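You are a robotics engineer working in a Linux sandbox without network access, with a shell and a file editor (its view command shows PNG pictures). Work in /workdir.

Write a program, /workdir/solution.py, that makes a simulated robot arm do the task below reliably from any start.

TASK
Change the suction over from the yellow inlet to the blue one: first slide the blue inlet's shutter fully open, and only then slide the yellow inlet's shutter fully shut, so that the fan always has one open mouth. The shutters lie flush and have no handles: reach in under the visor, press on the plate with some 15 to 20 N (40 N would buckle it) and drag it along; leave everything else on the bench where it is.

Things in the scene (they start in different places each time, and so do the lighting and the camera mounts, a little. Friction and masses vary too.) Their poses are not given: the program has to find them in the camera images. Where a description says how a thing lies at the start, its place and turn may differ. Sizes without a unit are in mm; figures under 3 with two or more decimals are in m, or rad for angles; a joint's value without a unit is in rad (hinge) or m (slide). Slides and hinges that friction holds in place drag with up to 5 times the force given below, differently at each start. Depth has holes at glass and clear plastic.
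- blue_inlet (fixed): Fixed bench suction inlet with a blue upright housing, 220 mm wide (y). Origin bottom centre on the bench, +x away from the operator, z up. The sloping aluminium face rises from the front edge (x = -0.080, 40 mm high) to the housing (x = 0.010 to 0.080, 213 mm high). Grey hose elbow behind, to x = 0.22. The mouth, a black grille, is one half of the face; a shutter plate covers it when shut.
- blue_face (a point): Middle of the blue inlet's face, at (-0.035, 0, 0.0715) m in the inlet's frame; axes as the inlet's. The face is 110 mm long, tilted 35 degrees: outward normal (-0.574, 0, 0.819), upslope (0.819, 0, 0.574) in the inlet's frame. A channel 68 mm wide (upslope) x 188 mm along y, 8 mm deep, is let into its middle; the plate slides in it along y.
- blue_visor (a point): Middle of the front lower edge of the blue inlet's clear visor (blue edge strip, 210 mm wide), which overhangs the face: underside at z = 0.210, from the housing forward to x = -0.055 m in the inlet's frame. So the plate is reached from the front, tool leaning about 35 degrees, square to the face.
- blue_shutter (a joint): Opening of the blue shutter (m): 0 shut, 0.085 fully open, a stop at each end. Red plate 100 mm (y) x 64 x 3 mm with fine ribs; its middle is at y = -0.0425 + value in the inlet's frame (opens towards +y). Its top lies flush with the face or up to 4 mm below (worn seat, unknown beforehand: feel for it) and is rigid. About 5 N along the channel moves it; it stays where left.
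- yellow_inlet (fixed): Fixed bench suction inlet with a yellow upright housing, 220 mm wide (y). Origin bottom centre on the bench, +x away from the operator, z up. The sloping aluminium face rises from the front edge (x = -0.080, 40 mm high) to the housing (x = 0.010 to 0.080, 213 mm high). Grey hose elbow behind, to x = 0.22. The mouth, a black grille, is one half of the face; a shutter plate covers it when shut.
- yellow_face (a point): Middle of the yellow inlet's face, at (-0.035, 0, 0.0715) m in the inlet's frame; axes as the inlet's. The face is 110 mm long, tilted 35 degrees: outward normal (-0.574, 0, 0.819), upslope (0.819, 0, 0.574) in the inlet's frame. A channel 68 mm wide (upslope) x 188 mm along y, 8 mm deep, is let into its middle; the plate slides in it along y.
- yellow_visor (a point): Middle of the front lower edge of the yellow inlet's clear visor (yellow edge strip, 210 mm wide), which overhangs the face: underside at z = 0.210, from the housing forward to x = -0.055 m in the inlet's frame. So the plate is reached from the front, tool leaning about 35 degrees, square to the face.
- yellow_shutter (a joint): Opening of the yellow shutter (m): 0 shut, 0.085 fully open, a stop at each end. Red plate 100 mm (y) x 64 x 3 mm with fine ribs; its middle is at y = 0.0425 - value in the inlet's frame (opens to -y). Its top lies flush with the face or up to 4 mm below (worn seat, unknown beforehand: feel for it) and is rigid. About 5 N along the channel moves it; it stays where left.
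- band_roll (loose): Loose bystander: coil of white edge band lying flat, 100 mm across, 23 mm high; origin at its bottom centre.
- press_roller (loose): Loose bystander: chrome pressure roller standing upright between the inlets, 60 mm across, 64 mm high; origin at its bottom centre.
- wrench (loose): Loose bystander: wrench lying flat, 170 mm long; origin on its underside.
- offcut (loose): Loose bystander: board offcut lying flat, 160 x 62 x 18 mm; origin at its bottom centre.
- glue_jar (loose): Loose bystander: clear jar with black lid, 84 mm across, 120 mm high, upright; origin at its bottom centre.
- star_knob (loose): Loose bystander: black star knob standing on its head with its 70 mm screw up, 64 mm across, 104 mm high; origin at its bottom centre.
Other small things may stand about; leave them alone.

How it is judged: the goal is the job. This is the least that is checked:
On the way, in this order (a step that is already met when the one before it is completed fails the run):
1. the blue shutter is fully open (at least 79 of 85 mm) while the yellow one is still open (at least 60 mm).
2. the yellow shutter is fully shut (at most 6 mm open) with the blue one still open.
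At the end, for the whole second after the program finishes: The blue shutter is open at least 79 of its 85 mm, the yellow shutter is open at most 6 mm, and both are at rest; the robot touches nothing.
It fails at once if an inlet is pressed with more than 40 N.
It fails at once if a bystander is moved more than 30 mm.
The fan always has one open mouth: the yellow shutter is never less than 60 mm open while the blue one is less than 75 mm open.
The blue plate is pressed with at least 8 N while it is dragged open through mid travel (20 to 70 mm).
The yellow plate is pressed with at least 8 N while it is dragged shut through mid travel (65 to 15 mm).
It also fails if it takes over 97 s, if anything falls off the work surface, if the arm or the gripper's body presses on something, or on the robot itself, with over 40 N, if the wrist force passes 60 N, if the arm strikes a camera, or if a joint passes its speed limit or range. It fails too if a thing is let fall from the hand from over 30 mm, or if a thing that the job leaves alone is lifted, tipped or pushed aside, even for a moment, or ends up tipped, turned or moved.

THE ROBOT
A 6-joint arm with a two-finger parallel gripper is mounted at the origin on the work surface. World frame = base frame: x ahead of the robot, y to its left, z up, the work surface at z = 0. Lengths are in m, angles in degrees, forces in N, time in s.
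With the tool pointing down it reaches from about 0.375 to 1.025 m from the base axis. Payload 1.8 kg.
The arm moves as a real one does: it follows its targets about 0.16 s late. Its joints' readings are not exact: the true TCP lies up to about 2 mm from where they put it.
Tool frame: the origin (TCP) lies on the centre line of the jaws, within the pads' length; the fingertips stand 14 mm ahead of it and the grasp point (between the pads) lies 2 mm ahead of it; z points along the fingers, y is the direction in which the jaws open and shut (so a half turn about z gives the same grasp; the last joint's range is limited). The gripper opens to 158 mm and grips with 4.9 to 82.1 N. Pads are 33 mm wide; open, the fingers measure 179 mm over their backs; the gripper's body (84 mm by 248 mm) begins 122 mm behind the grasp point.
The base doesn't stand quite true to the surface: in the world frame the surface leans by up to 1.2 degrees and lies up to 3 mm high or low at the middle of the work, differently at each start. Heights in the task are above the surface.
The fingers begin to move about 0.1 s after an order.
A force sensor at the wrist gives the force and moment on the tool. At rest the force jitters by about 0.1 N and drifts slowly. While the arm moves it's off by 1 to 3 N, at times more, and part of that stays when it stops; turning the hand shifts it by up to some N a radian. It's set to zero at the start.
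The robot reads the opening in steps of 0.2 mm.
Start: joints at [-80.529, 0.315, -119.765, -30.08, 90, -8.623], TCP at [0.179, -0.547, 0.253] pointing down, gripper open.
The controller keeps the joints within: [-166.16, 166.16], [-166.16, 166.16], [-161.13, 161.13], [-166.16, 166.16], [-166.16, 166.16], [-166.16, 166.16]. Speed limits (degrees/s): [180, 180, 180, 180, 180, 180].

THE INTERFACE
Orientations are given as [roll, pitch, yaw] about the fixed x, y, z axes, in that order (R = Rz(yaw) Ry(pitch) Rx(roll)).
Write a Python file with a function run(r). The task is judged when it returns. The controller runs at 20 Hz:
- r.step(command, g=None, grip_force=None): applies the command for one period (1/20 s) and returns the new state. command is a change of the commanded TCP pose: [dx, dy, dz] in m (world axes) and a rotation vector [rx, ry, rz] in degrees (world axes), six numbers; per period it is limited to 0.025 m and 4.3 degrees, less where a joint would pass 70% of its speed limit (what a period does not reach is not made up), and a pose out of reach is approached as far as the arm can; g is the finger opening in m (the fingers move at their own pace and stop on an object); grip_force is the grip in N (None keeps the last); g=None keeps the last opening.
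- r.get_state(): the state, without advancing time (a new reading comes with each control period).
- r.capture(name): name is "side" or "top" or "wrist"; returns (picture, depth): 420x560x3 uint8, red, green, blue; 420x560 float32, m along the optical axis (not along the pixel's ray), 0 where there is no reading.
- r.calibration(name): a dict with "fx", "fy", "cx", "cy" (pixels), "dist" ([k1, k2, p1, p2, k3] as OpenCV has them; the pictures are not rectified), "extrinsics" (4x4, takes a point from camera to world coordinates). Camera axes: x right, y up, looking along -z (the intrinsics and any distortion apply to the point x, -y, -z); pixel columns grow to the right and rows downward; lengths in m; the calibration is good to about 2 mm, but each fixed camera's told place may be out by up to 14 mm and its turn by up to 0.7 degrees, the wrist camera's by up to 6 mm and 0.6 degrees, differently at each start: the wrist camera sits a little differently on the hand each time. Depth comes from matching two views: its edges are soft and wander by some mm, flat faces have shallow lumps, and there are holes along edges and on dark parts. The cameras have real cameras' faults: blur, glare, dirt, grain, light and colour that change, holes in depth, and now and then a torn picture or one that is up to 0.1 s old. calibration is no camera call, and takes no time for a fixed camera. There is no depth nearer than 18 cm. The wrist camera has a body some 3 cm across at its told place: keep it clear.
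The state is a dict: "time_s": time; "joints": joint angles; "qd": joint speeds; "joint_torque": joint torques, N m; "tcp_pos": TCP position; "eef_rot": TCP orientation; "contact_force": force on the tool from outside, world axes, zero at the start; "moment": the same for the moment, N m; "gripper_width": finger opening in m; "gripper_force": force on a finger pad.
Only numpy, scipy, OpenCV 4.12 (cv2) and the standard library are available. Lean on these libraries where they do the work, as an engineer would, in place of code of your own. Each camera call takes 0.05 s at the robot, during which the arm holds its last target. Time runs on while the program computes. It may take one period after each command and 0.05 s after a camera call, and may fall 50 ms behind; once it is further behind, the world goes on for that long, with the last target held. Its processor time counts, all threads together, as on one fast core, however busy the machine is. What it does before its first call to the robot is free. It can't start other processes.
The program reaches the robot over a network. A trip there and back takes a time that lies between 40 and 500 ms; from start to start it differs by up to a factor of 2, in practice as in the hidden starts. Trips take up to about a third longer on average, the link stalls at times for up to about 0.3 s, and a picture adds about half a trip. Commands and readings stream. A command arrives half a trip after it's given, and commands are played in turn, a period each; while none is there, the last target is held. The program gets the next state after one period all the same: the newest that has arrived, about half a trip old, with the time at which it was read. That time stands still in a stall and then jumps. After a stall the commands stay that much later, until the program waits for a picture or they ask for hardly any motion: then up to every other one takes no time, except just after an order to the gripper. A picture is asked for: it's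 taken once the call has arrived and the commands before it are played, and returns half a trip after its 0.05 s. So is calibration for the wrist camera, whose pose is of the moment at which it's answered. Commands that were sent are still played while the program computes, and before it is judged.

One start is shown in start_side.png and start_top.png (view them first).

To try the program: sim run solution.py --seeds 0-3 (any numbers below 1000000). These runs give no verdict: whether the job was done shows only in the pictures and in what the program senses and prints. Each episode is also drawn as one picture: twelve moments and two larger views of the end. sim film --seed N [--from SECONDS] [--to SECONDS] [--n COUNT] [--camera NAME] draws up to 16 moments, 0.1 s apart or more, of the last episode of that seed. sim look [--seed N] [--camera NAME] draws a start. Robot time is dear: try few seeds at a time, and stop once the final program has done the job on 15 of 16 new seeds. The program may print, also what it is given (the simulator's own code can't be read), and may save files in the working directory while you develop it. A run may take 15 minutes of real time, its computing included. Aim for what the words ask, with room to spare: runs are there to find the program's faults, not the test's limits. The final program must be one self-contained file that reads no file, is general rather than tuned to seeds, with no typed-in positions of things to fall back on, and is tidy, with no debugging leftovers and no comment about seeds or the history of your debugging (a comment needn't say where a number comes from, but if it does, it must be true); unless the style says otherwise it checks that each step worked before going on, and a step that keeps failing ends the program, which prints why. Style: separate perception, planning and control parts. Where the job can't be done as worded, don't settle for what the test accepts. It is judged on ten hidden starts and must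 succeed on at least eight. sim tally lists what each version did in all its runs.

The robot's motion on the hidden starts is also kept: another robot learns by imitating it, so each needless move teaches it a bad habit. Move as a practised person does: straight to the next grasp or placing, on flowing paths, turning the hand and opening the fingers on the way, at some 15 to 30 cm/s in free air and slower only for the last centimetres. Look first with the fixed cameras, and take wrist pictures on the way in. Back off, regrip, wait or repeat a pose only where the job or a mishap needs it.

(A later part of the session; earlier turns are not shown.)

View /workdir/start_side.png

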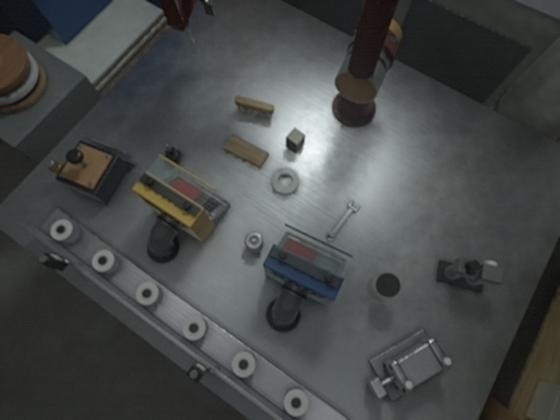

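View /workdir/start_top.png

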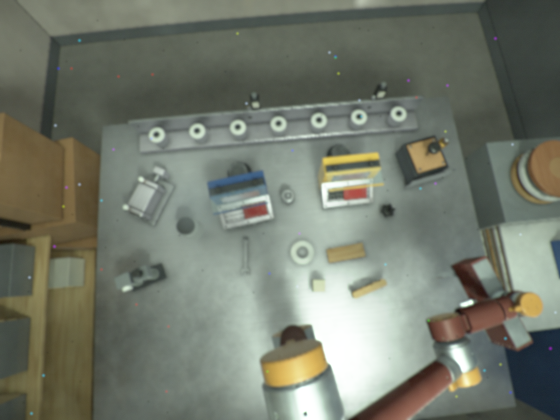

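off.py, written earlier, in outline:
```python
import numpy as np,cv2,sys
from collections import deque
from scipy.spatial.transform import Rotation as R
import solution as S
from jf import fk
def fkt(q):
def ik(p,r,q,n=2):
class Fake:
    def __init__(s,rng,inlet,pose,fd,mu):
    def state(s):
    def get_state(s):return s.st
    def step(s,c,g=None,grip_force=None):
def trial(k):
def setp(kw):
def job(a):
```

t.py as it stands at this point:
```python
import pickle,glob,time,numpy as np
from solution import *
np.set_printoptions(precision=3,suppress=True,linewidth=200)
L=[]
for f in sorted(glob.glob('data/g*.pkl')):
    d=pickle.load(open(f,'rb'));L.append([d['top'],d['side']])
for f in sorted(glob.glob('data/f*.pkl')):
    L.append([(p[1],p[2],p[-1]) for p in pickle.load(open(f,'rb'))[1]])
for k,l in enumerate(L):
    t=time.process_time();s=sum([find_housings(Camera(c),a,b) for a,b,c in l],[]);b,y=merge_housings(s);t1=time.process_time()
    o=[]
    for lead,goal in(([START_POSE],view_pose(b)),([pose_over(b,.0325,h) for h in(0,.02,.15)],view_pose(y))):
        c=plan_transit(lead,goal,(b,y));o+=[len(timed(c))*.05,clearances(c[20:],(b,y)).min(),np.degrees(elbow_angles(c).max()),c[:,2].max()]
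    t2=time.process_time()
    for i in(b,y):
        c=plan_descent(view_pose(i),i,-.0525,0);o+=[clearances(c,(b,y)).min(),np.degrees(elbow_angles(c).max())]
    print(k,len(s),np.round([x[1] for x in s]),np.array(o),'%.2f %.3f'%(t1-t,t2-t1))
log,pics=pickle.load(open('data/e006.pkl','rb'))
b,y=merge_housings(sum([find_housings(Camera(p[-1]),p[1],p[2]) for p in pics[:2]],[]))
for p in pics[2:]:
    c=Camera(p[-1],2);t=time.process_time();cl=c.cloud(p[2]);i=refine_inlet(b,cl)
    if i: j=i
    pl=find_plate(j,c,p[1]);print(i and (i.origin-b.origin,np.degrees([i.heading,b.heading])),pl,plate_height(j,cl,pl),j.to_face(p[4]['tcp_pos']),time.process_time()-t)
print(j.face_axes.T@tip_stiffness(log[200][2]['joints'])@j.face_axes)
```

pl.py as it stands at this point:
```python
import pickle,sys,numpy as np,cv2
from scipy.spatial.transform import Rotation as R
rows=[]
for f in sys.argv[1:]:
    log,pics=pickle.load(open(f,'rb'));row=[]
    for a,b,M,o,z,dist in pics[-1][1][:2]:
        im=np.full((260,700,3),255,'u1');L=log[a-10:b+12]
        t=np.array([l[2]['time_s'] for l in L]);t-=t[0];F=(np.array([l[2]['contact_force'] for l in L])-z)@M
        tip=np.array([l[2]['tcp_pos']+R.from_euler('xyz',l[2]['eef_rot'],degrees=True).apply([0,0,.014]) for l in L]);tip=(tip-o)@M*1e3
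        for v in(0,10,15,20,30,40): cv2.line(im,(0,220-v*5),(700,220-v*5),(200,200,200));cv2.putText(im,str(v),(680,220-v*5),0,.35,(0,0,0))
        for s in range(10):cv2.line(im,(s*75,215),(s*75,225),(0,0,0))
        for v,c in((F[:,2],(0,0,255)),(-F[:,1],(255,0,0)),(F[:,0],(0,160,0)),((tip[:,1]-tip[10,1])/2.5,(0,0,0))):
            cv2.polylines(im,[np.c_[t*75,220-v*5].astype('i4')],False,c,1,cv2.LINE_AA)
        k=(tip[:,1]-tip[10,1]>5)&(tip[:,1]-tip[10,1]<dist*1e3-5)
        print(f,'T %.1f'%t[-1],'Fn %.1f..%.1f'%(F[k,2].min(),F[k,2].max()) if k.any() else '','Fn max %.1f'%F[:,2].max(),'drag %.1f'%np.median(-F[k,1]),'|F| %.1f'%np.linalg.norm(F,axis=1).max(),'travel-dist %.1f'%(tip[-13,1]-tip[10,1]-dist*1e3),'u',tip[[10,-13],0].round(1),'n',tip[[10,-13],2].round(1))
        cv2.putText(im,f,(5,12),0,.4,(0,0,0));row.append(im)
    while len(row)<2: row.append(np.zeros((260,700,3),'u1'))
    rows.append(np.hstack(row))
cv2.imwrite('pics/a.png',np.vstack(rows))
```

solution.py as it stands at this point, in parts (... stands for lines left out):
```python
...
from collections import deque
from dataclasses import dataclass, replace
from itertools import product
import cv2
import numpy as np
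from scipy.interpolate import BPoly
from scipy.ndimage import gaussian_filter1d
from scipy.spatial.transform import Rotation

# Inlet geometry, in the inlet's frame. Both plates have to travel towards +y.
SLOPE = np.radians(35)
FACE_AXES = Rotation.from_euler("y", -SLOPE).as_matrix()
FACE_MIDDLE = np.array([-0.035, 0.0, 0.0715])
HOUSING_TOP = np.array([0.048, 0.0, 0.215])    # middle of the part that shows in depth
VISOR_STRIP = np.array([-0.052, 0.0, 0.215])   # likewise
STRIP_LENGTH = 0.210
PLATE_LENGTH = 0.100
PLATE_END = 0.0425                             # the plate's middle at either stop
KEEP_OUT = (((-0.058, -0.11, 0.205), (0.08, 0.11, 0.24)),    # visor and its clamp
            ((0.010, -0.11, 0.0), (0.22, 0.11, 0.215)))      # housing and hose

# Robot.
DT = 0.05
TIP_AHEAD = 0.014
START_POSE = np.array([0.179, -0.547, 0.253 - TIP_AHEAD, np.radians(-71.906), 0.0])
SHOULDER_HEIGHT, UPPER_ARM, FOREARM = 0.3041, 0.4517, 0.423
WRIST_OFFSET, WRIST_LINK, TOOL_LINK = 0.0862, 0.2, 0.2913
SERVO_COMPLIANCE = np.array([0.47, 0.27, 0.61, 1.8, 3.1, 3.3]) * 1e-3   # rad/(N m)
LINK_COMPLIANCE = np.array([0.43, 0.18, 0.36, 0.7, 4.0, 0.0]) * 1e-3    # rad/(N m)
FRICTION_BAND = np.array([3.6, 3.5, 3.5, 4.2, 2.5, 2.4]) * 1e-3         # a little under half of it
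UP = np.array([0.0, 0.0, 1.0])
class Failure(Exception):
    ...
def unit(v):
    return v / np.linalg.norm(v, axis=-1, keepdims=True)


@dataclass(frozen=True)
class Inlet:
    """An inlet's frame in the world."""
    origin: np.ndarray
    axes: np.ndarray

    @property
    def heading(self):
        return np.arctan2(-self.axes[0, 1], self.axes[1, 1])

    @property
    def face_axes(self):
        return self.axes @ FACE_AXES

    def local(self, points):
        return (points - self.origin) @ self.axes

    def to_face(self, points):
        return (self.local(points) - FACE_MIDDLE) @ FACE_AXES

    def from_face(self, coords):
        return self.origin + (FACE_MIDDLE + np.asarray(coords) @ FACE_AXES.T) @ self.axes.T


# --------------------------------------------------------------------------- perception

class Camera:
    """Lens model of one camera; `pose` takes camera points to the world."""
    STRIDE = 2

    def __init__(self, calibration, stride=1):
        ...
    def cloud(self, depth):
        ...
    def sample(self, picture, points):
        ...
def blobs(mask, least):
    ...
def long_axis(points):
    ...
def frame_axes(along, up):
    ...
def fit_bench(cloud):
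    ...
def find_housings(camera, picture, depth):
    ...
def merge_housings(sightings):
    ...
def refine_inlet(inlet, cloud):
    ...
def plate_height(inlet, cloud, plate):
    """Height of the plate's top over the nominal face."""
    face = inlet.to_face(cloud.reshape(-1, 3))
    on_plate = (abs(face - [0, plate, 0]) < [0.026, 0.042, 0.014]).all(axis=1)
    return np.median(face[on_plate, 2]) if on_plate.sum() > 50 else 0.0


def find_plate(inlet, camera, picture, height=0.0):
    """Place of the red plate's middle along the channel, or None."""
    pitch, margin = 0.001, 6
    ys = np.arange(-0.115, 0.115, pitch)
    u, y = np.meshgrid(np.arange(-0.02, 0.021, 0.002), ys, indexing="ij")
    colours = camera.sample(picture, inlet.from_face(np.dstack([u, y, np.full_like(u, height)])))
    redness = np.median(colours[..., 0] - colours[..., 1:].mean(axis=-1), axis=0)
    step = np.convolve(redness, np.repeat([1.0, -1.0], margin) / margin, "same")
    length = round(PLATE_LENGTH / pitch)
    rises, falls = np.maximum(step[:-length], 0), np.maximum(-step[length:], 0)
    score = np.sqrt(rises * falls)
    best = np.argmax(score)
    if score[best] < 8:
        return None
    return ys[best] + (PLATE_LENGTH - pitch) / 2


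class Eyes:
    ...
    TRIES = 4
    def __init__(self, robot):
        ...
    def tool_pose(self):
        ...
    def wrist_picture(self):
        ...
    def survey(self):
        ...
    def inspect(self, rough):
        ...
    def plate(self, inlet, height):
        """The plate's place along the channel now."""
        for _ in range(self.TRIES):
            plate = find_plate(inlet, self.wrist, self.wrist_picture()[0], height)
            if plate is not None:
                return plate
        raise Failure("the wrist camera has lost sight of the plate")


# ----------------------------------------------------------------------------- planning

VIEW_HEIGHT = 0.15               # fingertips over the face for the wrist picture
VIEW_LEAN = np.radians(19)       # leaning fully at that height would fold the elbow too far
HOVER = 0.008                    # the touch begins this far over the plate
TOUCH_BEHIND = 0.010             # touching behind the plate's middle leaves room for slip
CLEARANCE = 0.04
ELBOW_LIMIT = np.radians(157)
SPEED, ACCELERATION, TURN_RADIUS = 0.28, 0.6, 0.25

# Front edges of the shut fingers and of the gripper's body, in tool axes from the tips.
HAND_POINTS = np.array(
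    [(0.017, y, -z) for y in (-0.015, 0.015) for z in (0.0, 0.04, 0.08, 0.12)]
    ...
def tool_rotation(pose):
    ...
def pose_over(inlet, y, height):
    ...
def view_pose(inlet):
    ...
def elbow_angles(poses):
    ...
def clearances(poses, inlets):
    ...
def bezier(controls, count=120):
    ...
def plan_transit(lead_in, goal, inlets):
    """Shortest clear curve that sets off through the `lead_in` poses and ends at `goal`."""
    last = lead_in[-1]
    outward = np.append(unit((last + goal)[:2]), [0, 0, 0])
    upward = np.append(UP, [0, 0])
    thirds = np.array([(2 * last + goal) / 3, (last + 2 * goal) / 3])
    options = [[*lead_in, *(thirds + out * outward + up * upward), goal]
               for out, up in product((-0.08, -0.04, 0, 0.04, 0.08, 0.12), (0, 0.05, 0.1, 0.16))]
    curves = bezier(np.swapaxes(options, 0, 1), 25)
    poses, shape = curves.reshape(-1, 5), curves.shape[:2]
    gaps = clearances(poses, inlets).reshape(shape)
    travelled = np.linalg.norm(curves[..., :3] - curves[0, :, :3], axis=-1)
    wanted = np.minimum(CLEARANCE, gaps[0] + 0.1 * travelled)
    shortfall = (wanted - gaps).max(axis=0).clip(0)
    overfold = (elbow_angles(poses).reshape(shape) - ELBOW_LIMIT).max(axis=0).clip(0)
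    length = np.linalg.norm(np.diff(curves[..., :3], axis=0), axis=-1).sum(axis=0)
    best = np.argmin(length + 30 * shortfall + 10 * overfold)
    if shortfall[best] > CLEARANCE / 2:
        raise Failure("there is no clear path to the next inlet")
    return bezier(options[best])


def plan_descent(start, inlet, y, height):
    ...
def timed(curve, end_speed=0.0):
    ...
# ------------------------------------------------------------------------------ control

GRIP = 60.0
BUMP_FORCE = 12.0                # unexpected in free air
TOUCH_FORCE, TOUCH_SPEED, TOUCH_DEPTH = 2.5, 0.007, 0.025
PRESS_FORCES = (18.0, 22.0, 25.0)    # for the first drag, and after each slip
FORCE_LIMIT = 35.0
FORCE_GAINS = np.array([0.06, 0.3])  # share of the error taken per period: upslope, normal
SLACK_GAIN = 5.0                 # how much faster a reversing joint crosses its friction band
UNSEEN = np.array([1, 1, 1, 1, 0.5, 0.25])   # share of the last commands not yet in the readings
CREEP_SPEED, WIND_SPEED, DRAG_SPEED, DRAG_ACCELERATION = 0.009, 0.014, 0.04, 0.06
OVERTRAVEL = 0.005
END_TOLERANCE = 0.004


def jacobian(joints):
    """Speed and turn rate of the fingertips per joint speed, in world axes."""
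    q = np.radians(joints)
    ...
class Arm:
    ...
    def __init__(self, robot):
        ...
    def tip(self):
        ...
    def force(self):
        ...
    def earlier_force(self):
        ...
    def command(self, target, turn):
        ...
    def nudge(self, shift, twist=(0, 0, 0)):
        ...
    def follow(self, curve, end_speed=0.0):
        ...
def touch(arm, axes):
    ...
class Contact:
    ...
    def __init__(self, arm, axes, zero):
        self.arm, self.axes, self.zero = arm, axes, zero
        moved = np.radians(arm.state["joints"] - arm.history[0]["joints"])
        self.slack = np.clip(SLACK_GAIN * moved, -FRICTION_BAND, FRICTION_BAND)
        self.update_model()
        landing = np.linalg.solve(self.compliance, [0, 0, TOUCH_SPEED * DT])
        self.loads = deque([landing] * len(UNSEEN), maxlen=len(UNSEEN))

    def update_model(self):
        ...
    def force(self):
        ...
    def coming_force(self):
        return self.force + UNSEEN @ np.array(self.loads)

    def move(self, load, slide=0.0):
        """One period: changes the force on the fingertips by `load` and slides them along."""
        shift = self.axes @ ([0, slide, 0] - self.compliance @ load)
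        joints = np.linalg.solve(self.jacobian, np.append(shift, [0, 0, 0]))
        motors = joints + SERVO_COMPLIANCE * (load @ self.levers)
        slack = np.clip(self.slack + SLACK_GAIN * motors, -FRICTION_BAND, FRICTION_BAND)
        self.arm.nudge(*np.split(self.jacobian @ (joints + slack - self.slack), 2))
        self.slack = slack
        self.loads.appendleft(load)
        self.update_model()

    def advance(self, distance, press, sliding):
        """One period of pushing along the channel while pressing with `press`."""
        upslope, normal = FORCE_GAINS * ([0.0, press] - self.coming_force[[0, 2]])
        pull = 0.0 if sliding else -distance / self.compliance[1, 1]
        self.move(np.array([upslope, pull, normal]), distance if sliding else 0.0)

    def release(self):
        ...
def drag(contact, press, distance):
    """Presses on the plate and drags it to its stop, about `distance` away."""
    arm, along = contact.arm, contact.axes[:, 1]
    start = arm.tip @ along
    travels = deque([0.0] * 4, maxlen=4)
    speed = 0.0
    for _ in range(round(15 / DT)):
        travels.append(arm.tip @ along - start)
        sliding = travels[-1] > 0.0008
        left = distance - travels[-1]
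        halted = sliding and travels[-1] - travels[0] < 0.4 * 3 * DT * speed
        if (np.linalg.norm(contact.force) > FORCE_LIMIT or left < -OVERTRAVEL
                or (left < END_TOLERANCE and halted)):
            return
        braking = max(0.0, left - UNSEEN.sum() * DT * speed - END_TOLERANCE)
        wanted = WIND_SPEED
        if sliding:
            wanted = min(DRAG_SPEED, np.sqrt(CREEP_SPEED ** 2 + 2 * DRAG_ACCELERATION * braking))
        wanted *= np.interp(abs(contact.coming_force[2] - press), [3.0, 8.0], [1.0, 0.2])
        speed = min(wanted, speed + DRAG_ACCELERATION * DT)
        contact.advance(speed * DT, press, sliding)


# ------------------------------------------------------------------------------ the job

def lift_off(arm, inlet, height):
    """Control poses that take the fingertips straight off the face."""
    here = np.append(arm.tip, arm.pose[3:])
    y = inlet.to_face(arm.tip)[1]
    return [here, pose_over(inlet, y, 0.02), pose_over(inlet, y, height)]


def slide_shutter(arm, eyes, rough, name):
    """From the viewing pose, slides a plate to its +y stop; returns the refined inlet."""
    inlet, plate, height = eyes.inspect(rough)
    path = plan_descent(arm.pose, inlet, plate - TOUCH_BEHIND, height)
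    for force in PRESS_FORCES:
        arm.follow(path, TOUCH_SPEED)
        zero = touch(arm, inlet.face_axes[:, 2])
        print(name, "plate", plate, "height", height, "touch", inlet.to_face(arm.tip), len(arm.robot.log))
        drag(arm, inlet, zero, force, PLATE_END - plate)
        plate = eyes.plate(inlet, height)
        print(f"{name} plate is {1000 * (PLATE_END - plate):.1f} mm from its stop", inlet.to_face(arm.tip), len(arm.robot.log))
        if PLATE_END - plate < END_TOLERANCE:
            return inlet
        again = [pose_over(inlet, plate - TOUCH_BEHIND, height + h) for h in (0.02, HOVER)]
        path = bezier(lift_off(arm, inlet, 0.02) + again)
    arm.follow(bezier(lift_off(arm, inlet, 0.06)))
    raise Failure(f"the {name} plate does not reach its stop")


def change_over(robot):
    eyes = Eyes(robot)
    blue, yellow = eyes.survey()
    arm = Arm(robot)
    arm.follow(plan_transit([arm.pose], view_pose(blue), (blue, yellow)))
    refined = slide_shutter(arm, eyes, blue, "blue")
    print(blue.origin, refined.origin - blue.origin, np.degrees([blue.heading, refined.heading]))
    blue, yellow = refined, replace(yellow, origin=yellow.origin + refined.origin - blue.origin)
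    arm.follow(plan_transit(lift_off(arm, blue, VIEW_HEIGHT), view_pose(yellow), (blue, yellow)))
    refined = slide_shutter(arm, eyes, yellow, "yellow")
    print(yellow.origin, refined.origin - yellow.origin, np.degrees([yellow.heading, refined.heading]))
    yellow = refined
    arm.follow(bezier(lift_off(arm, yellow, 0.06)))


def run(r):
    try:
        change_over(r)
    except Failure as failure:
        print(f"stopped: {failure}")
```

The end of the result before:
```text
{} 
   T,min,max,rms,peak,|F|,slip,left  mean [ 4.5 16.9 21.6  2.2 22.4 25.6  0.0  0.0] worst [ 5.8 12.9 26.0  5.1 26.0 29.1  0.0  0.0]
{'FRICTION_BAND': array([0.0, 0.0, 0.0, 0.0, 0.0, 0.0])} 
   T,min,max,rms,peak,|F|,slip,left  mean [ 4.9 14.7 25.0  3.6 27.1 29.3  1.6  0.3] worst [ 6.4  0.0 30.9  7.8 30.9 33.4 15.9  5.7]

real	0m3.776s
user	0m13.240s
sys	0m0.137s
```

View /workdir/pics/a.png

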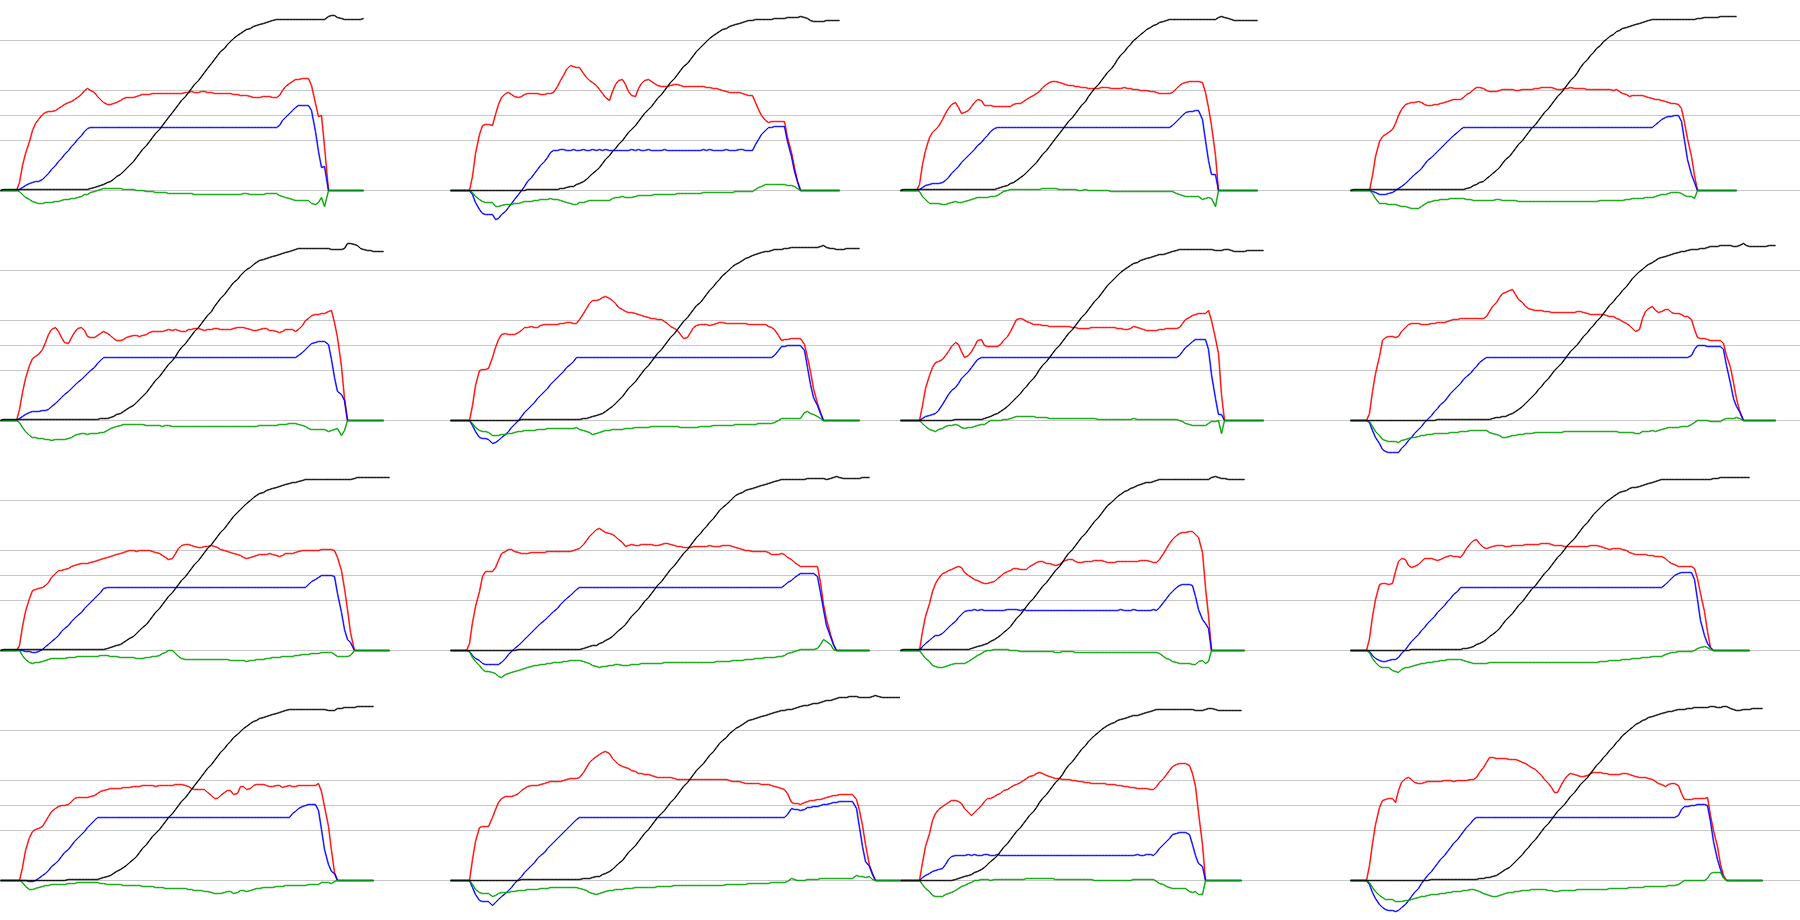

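```bash
cd /workdir; python3 - <<'E'
s=open('solution.py').read()
s=s.replace('''        self.update_model()
        landing = np.linalg.solve(self.compliance, [0, 0, TOUCH_SPEED * DT])
        self.loads = deque([landing] * len(UNSEEN), maxlen=len(UNSEEN))
''','''        self.strains = deque([[0, 0, -TOUCH_SPEED * DT]] * len(UNSEEN), maxlen=len(UNSEEN))
        self.sliding = False
        self.update_model()
''')
s=s.replace('''        return self.force + UNSEEN @ np.array(self.loads)
''','''        """The force once the last commands have taken effect."""
        force, strain = self.force, UNSEEN @ np.array(self.strains)
        held = [0, 2] if self.sliding else [0, 1, 2]
        force[held] -= np.linalg.solve(self.compliance[np.ix_(held, held)], strain[held])
        return force
''')
s=s.replace('''        shift = self.axes @ ([0, slide, 0] - self.compliance @ load)
''','''        strain = -self.compliance @ load
        shift = self.axes @ (strain + [0, slide, 0])
''')
s=s.replace("self.loads.appendleft(load)","self.strains.appendleft(strain)")
s=s.replace("def advance(self, distance, press, sliding)","def advance(self, distance, press)")
s=s.replace('''        pull = 0.0 if sliding else -distance / self.compliance[1, 1]
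        self.move(np.array([upslope, pull, normal]), distance if sliding else 0.0)''','''        pull = 0.0 if self.sliding else -distance / self.compliance[1, 1]
        self.move(np.array([upslope, pull, normal]), distance if self.sliding else 0.0)''')
s=s.replace("        sliding = travels[-1] > 0.0008","        contact.sliding = travels[-1] > BREAKAWAY").replace("halted = sliding and","halted = contact.sliding and").replace("        if sliding:","        if contact.sliding:").replace("press, sliding)","press)")
s=s.replace("OVERTRAVEL = 0.005","BREAKAWAY = 0.0006\nOVERTRAVEL = 0.005")
open('solution.py','w').write(s)
E
cat > t3.py <<'E'
from off import *
ev(plot=True,n=48)
for kw in [dict(FORCE_GAINS=np.array([.06,.5])),dict(FORCE_GAINS=np.array([.12,.5])),dict(FORCE_GAINS=np.array([.03,.4])),dict(FORCE_GAINS=np.array([.06,.7])),dict(SLACK_GAIN=3),dict(SLACK_GAIN=9),dict(WIND_SPEED=.01),dict(WIND_SPEED=.02),dict(DRAG_SPEED=.03),dict(DRAG_SPEED=.05,DRAG_ACCELERATION=.09),dict(DRAG_ACCELERATION=.035),dict(UNSEEN=np.array([1,1,1,.6,.3])),dict(UNSEEN=np.array([1,1,1,1,.8,.5,.25])),dict(TOUCH_SPEED=.009),dict(CREEP_SPEED=.007)]: ev(kw,48)
E
export OMP_NUM_THREADS=1 OPENBLAS_NUM_THREADS=1; time python3 t3.py
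```

```text
{} 
   T,min,max,rms,peak,|F|,slip,left  mean [ 4.5 16.7 21.9  2.0 22.6 25.9  0.0  0.0] worst [ 5.8 13.5 26.3  4.8 26.3 29.4  0.0  0.0]
{'FORCE_GAINS': array([0.1, 0.5])} 
   T,min,max,rms,peak,|F|,slip,left  mean [ 4.5 16.3 22.0  1.8 22.5 25.8  0.0  0.0] worst [ 5.8 13.0 27.1  4.1 27.1 29.8  1.2  0.0]
{'FORCE_GAINS': array([0.1, 0.5])} 
   T,min,max,rms,peak,|F|,slip,left  mean [ 4.5 16.3 21.9  1.8 22.4 25.7  0.0  0.0] worst [ 5.8 13.3 27.0  4.1 27.0 29.8  0.5  0.0]
{'FORCE_GAINS': array([0.0, 0.4])} 
   T,min,max,rms,peak,|F|,slip,left  mean [ 4.5 16.6 22.0  1.9 22.6 26.0  0.0  0.0] worst [ 5.8 13.1 25.8  4.2 25.8 29.6  0.0  0.0]
{'FORCE_GAINS': array([0.1, 0.7])} 
   T,min,max,rms,peak,|F|,slip,left  mean [ 4.5 15.9 22.2  1.8 22.7 25.8  0.1  0.0] worst [ 5.9 12.4 27.2  3.9 27.2 30.0  1.9  0.0]
{'SLACK_GAIN': 3} 
   T,min,max,rms,peak,|F|,slip,left  mean [ 4.5 16.4 22.0  2.0 22.7 25.9  0.0  0.0] worst [ 5.8 12.9 26.5  4.8 26.5 29.5  0.0  0.0]
{'SLACK_GAIN': 9} 
   T,min,max,rms,peak,|F|,slip,left  mean [ 4.5 16.9 22.0  2.0 22.7 26.0  0.0  0.0] worst [ 5.8 13.3 26.3  4.8 26.3 29.5  0.0  0.0]
{'WIND_SPEED': 0.01} 
   T,min,max,rms,peak,|F|,slip,left  mean [ 4.8 16.9 21.6  1.9 22.2 25.5  0.0  0.0] worst [ 5.8 14.2 25.6  4.7 25.6 29.5  0.0  0.0]
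{'WIND_SPEED': 0.02} 
   T,min,max,rms,peak,|F|,slip,left  mean [ 4.2 16.2 22.8  2.2 23.5 26.8  0.1  0.0] worst [ 5.5  8.6 27.6  4.9 27.6 30.6  3.5  0.0]
{'DRAG_SPEED': 0.03} 
   T,min,max,rms,peak,|F|,slip,left  mean [ 5.0 16.7 21.8  1.7 22.5 25.8  0.0  0.0] worst [ 5.9 13.5 25.6  4.0 25.6 28.9  0.0  0.0]
{'DRAG_SPEED': 0.05, 'DRAG_ACCELERATION': 0.09} 
   T,min,max,rms,peak,|F|,slip,left  mean [ 4.0 16.7 22.1  2.3 22.8 26.1  0.0  0.0] worst [ 5.3 13.2 26.8  5.5 26.8 30.4  0.0  0.0]
{'DRAG_ACCELERATION': 0.035} 
   T,min,max,rms,peak,|F|,slip,left  mean [ 4.8 16.7 21.9  1.9 22.6 25.9  0.0  0.0] worst [ 6.2 13.7 26.2  4.4 26.2 29.1  0.0  0.0]
{'UNSEEN': array([1.0, 1.0, 1.0, 0.6, 0.3])} 
   T,min,max,rms,peak,|F|,slip,left  mean [ 4.4 16.8 22.0  1.9 22.7 26.0  0.0  0.0] worst [ 5.7 14.0 27.9  4.5 27.9 30.6  0.0  0.0]
{'UNSEEN': array([1.0, 1.0, 1.0, 1.0, 0.8, 0.5, 0.2])} 
   T,min,max,rms,peak,|F|,slip,left  mean [ 4.6 16.5 21.9  2.1 22.6 26.0  0.0  0.0] worst [ 5.9 11.9 26.3  4.9 26.3 28.7  0.1  0.0]
{'TOUCH_SPEED': 0.009} 
   T,min,max,rms,peak,|F|,slip,left  mean [ 4.5 16.7 21.9  2.0 22.7 26.0  0.0  0.0] worst [ 5.9 12.6 25.7  4.6 25.7 31.1  0.0  0.0]
{'CREEP_SPEED': 0.007} 
   T,min,max,rms,peak,|F|,slip,left  mean [ 4.6 16.7 21.9  2.0 22.3 25.4  0.0  0.0] worst [ 5.5 13.5 26.3  4.7 26.3 29.2  0.0  0.0]

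real	0m40.951s
user	2m36.092s
sys	0m0.712s
```

```bash
cd /workdir; python3 - <<'E'
s=open('solution.py').read()
s=s.replace("        self.sliding = False\n","        self.sliding = False\n        self.slope = 0.0\n")
s=s.replace("(strain + [0, slide, 0])","(strain + [0, slide, self.slope * slide])")
s=s.replace('''        pull = 0.0 if self.sliding else -distance / self.compliance[1, 1]
        self.move(np.array([upslope, pull, normal]), distance if self.sliding else 0.0)''','''        if self.sliding:
            self.slope += SLOPE_GAIN * distance * np.clip(self.force[2] - press, -3, 3)
            self.move(np.array([upslope, 0.0, normal]), distance)
        else:
            self.move(np.array([upslope, -distance / self.compliance[1, 1], normal]))''')
s=s.replace("SLACK_GAIN = 5.0","SLOPE_GAIN = 0.3                 # 1/(N m); learns how the channel rises along the drag\nSLACK_GAIN = 7.0").replace("[0.06, 0.3]","[0.08, 0.4]").replace("0.009, 0.014, 0.04","0.008, 0.012, 0.04")
open('solution.py','w').write(s)
E
cat > t3.py <<'E'
from off import *
ev(plot=True,n=48)
for kw in [dict(SLOPE_GAIN=0),dict(SLOPE_GAIN=.6),dict(SLOPE_GAIN=1.0),dict(BREAKAWAY=.0003)]: ev(kw,48)
E
export OMP_NUM_THREADS=1 OPENBLAS_NUM_THREADS=1; time python3 t3.py
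```

View /workdir/pics/a.png

```text
{} 
   T,min,max,rms,peak,|F|,slip,left  mean [ 4.7 16.0 21.7  1.4 22.1 25.2  0.0  0.0] worst [ 6.0 11.6 25.0  2.5 25.0 28.4  0.2  0.0]
{'SLOPE_GAIN': 0} 
   T,min,max,rms,peak,|F|,slip,left  mean [ 4.7 16.7 21.7  1.8 22.1 25.3  0.0  0.0] worst [ 6.1 13.6 25.0  4.3 25.0 28.4  0.2  0.0]
{'SLOPE_GAIN': 0.6} 
   T,min,max,rms,peak,|F|,slip,left  mean [ 4.7 15.5 21.7  1.5 22.2 25.3  0.0  0.0] worst [ 6.0 10.4 25.0  2.5 25.0 28.3  0.2  0.0]
{'SLOPE_GAIN': 1.0} 
   T,min,max,rms,peak,|F|,slip,left  mean [ 4.7 14.9 21.8  1.6 22.3 25.4  0.3  0.0] worst [ 6.0 10.2 25.0  2.9 25.0 28.4  5.7  0.0]
{'BREAKAWAY': 0.0003} 
   T,min,max,rms,peak,|F|,slip,left  mean [ 4.6 16.1 21.5  1.4 21.9 25.0  0.0  0.0] worst [ 5.9 11.6 25.3  2.3 25.3 28.3  0.0  0.0]

real	0m12.071s
user	0m45.742s
sys	0m0.251s
```

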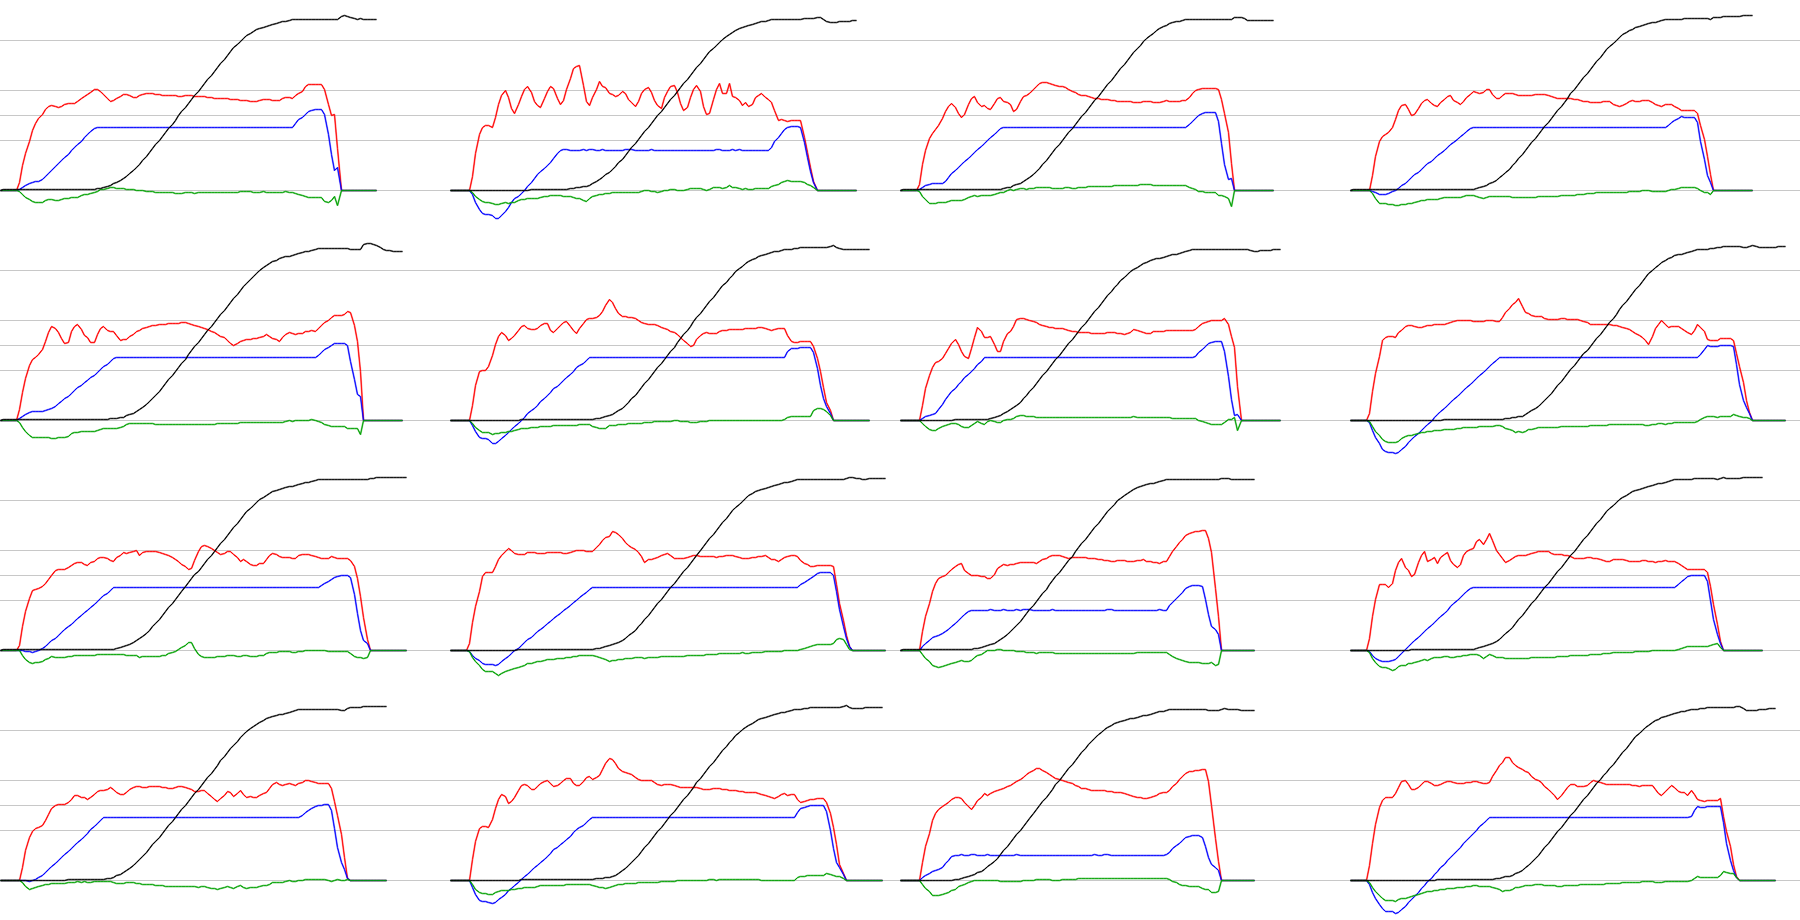

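```bash
cd /workdir; python3 - <<'E'
s=open('solution.py').read()
s=s.replace("SLOPE_GAIN = 0.3 ","SLOPE_GAIN = 0.2 ").replace("SLACK_GAIN = 7.0","SLACK_GAIN = 4.0").replace("[0.08, 0.4]","[0.07, 0.3]").replace("BREAKAWAY = 0.0006","BREAKAWAY = 0.0005")
s=s.replace("    STRIDE = 2\n","")
s=s.replace("STRIP_LENGTH = 0.210\n","STRIP_LENGTH = 0.210\nFACE_WIDTH = 0.220\n")
s=s.replace('''def find_plate(''','''def face_middle(inlet, cloud, height):
    """Middle between the face's side edges along the channel, or None."""
    face = inlet.to_face(cloud)
    on_face = (abs(face - [0, 0, height]) < [0.04, 0.13, 0.012]).all(axis=-1)
    rows = on_face.sum(axis=1) > 40
    if rows.sum() < 8:
        return None
    low = np.percentile(np.where(on_face, face[..., 1], np.inf)[rows].min(axis=1), 35)
    high = np.percentile(np.where(on_face, face[..., 1], -np.inf)[rows].max(axis=1), 65)
    return (low + high) / 2 if abs(high - low - FACE_WIDTH) < 0.007 else None


def find_plate(''')
s=s.replace('''        """The plate's place along the channel now."""
        for _ in range(self.TRIES):
            plate = find_plate(inlet, self.wrist, self.wrist_picture()[0], height)
            if plate is not None:
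                return plate
''','''        """The plate's place along the channel now, from the face's edges if they show."""
        for _ in range(self.TRIES):
            picture, depth = self.wrist_picture()
            plate = find_plate(inlet, self.wrist, picture, height)
            if plate is not None:
                return plate - (face_middle(inlet, self.wrist.cloud(depth), height) or 0.0)
''')
s=s.replace('''    upward = np.append(UP, [0, 0])
''','''    upward = np.append(UP, [0, -1.0])    # the higher the path, the more upright the tool
''')
a=s.index('def lift_off');b=s.index('def change_over')
s=s[:a]+'''def lift_off(arm, inlet, height):
    """Control poses that take the fingertips straight off the face."""
    y = inlet.to_face(arm.tip)[1]
    return [pose_over(inlet, y, h) for h in (inlet.to_face(arm.tip)[2], 0.025, height)]


def slide_shutter(arm, eyes, rough, name):
    """From the viewing pose, slides a plate to its +y stop; returns the refined inlet."""
    inlet, plate, height = eyes.inspect(rough)
    path = plan_descent(view_pose(rough), inlet, plate - TOUCH_BEHIND, height)
    for press in PRESS_FORCES:
        arm.follow(path, TOUCH_SPEED)
        contact = touch(arm, inlet.face_axes)
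        drag(contact, press, PLATE_END - plate)
        plate = eyes.plate(inlet, height)
        contact.release()
        print(f"the {name} plate is {1000 * (PLATE_END - plate):.1f} mm from its stop")
        if PLATE_END - plate < END_TOLERANCE:
            return inlet
        again = [pose_over(inlet, plate - TOUCH_BEHIND, height + h) for h in (0.025, HOVER)]
        path = bezier(lift_off(arm, inlet, 0.025) + again)
    arm.follow(bezier(lift_off(arm, inlet, RETREAT)))
    raise Failure(f"the {name} plate does not reach its stop")


def change_over(robot):
    eyes = Eyes(robot)
    blue, yellow = eyes.survey()
    arm = Arm(robot)
    arm.follow(plan_transit([START_POSE], view_pose(blue), (blue, yellow)))
    refined = slide_shutter(arm, eyes, blue, "blue")
    # The fixed cameras are out by about as much at one inlet as at the other.
    blue, yellow = refined, replace(yellow, origin=yellow.origin + refined.origin - blue.origin)
    arm.follow(plan_transit(lift_off(arm, blue, VIEW_HEIGHT), view_pose(yellow), (blue, yellow)))
    yellow = slide_shutter(arm, eyes, yellow, "yellow")
    arm.follow(bezier(lift_off(arm, yellow, RETREAT)))


'''+s[s.index('def run(r)'):]
s=s.replace("TOUCH_BEHIND = 0.010 ","RETREAT = 0.06                   # fingertips over the face at the end\nTOUCH_BEHIND = 0.010 ")
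open('solution.py','w').write(s)
E
cat > mkdev.sh <<'E'
( cat solution.py; sed -n '/^class Rec/,$p' base.py; cat <<'F'
_run=run;_drag=drag;_insp=Eyes.inspect;_fm=face_middle
G={}
def insp(self,rough):
    o=_insp(self,rough);G['i']=o[0];print(' inspect',(o[0].origin*1e3).round(),rough.local(o[0].origin)*1e3,np.degrees([rough.heading,o[0].heading]),'plate %.1f h %.1f'%(o[1]*1e3,o[2]*1e3));return o
Eyes.inspect=insp
def face_middle(*a):
    o=_fm(*a);print(' face middle',o and round(o*1e3,1));return o
def drag(c,force,distance):
    arm=c.arm;a=len(arm.robot.log);_drag(c,force,distance)
    arm.robot.drags.append((a,len(arm.robot.log),c.axes,G['i'].from_face([0,0,0]),c.zero,distance))
def run(r0):
    np.set_printoptions(precision=1,suppress=True)
    r=Rec(r0);r.drags=[]
    try:_run(r)
    finally:
        q=np.array([l[2]['joints'] for l in r.log]);print(' elbow %.1f'%q[:,2].min(),'pictures',len(r.pics))
        r.pics.append(['drags',r.drags]);r.save('r')
F
) > dev.py
E
sh mkdev.sh; sed -i 's/L=log\[a-10:b+12\]/L=log[a-10:b+16]/; s/\[-13,1\]/[-16,1]/; s/10,-13/10,-16/g; s/k=(tip\[:,1\]-tip\[10,1\]>5)/k=(np.arange(len(t))<len(t)-16)\&(tip[:,1]-tip[10,1]>2)/; s/dist\*1e3-5/dist*1e3-2/' pl.py
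sed -i '/^log,pics/,$d' t.py; python3 t.py | awk '{print}' | cut -c1-140 | sed -n '5p;7p;24p;26p'
sim run dev.py --seeds 1-4; python3 pl.py $(ls data/r*|tail -4)
```

View /workdir/pics/a.png

```text
4 4 [ 42. -43. -32.  58.] [  2.25    0.047 151.371   0.239   2.1     0.033 159.18    0.224   0.024 155.05    0.024 148.102] 0.05 0.008
6 4 [ 26. -13.  34. -16.] [  3.35    0.047 154.349   0.239   2.75    0.037 155.609   0.201   0.025 153.536   0.025 135.108] 0.06 0.008
23 4 [ 34. -13. -22.  34.] [  2.4     0.047 143.329   0.239   2.25    0.033 156.761   0.191   0.022 145.45    0.022 150.51 ] 0.06 0.008
25 4 [ 23. -24.  43. -23.] [  3.3     0.047 156.041   0.239   2.7     0.036 156.663   0.19    0.026 155.429   0.026 139.059] 0.06 0.008
seed 1: ran (23.02 s, 0.07 s of it while the program computed)
  peaks (forces smoothed over 0.04 s; joint_speed as a share of its limit): {'wrist_N': 28.46, 'joint_speed': 0.45}
  printed:
     inspect [ 665. -185.    2.] [ 4.5 -5.9 10.4] [8.8 9.5] plate -42.5 h -5.1
     face middle -3.6
    the blue plate is -1.6 mm from its stop
     inspect [680. 233.   1.] [ 0.6  6.3 -1.7] [-3.6 -3.1] plate -40.5 h -4.4
     face middle -4.7
    the yellow plate is -0.7 mm from its stop
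     elbow -146.5 pictures 6
    /workdir/data/r030.pkl
seed 2: ran (23.62 s, 0.05 s of it while the program computed)
  peaks (forces smoothed over 0.04 s; joint_speed as a share of its limit): {'wrist_N': 27.1, 'joint_speed': 0.52}
  printed:
     inspect [643. 174.   6.] [-16.1  -8.9   4. ] [-10.4 -11. ] plate -35.5 h -2.1
     face middle -3.0
    the blue plate is -0.0 mm from its stop
     inspect [ 612. -231.    0.] [ 1.1 -9.5  1.6] [-19.6 -20.2] plate -37.5 h -3.4
     face middle 3.1
    the yellow plate is -0.9 mm from its stop
     elbow -152.2 pictures 6
    /workdir/data/r032.pkl
seed 3: ran (22.99 s, 0.05 s of it while the program computed)
  peaks (forces smoothed over 0.04 s; joint_speed as a share of its limit): {'wrist_N': 26.88, 'joint_speed': 0.56}
  printed:
     inspect [ 628. -186.    5.] [-0.3  6.6  5.5] [7.3 7.9] plate -40.5 h -5.3
     face middle -1.9
    the blue plate is -0.9 mm from its stop
     inspect [598. 223.   6.] [-3.1  2.   3.9] [-0.9 -0.6] plate -34.5 h -5.0
     face middle -3.5
    the yellow plate is -0.5 mm from its stop
     elbow -151.2 pictures 6
    /workdir/data/r031.pkl
seed 4: ran (22.26 s, 0.05 s of it while the program computed)
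  peaks (forces smoothed over 0.04 s; joint_speed as a share of its limit): {'wrist_N': 25.41, 'joint_speed': 0.48}
  printed:
     inspect [664. 180.   1.] [8.9 4.  6.1] [-5.4 -5.1] plate -36.5 h -5.5
     face middle -2.6
    the blue plate is -0.6 mm from its stop
     inspect [ 634. -243.    2.] [ 1.2 -9.8  1. ] [-13.3 -13.7] plate -41.5 h -5.2
     face middle 2.4
    the yellow plate is -0.6 mm from its stop
     elbow -151.2 pictures 6
    /workdir/data/r029.pkl
seed 1 drawn, picture: /workdir/pics/film_33_1.png
seed 2 drawn, picture: /workdir/pics/film_33_2.png
seed 3 drawn, picture: /workdir/pics/film_33_3.png
seed 4 drawn, picture: /workdir/pics/film_33_4.png
4 run
data/r029.pkl T 5.5 Fn -0.0..20.6 Fn max 22.3 drag 12.0 |F| 26.4 travel-dist -0.1 u [-0.1 -0.1] n [-0. -0.]
data/r029.pkl T 5.7 Fn 16.6..21.1 Fn max 22.1 drag 12.3 |F| 24.5 travel-dist 0.3 u [-0.7 -0.2] n [0.5 0.5]
data/r030.pkl T 6.2 Fn 15.8..25.4 Fn max 25.4 drag 12.3 |F| 28.4 travel-dist 1.5 u [-0.4 -0.1] n [-5.6 -5.9]
data/r030.pkl T 5.4 Fn 14.5..21.7 Fn max 23.0 drag 12.4 |F| 28.1 travel-dist -0.6 u [-0.5 -1. ] n [-5.5 -5.2]
data/r031.pkl T 6.2 Fn 13.9..25.1 Fn max 25.1 drag 12.6 |F| 28.2 travel-dist 2.5 u [-0.4 -0.1] n [-6.2 -6.3]
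data/r031.pkl T 5.6 Fn 17.1..20.1 Fn max 23.1 drag 12.2 |F| 27.0 travel-dist 1.2 u [-0.5 -0.7] n [-6.8 -6.6]
data/r032.pkl T 5.3 Fn 17.0..20.0 Fn max 22.4 drag 12.5 |F| 27.0 travel-dist -0.5 u [-0.6 -0.6] n [-4.6 -4.4]
data/r032.pkl T 5.5 Fn 12.3..24.9 Fn max 25.5 drag 8.5 |F| 27.0 travel-dist 0.2 u [-0.7 -0.8] n [-5.8 -5.2]
```

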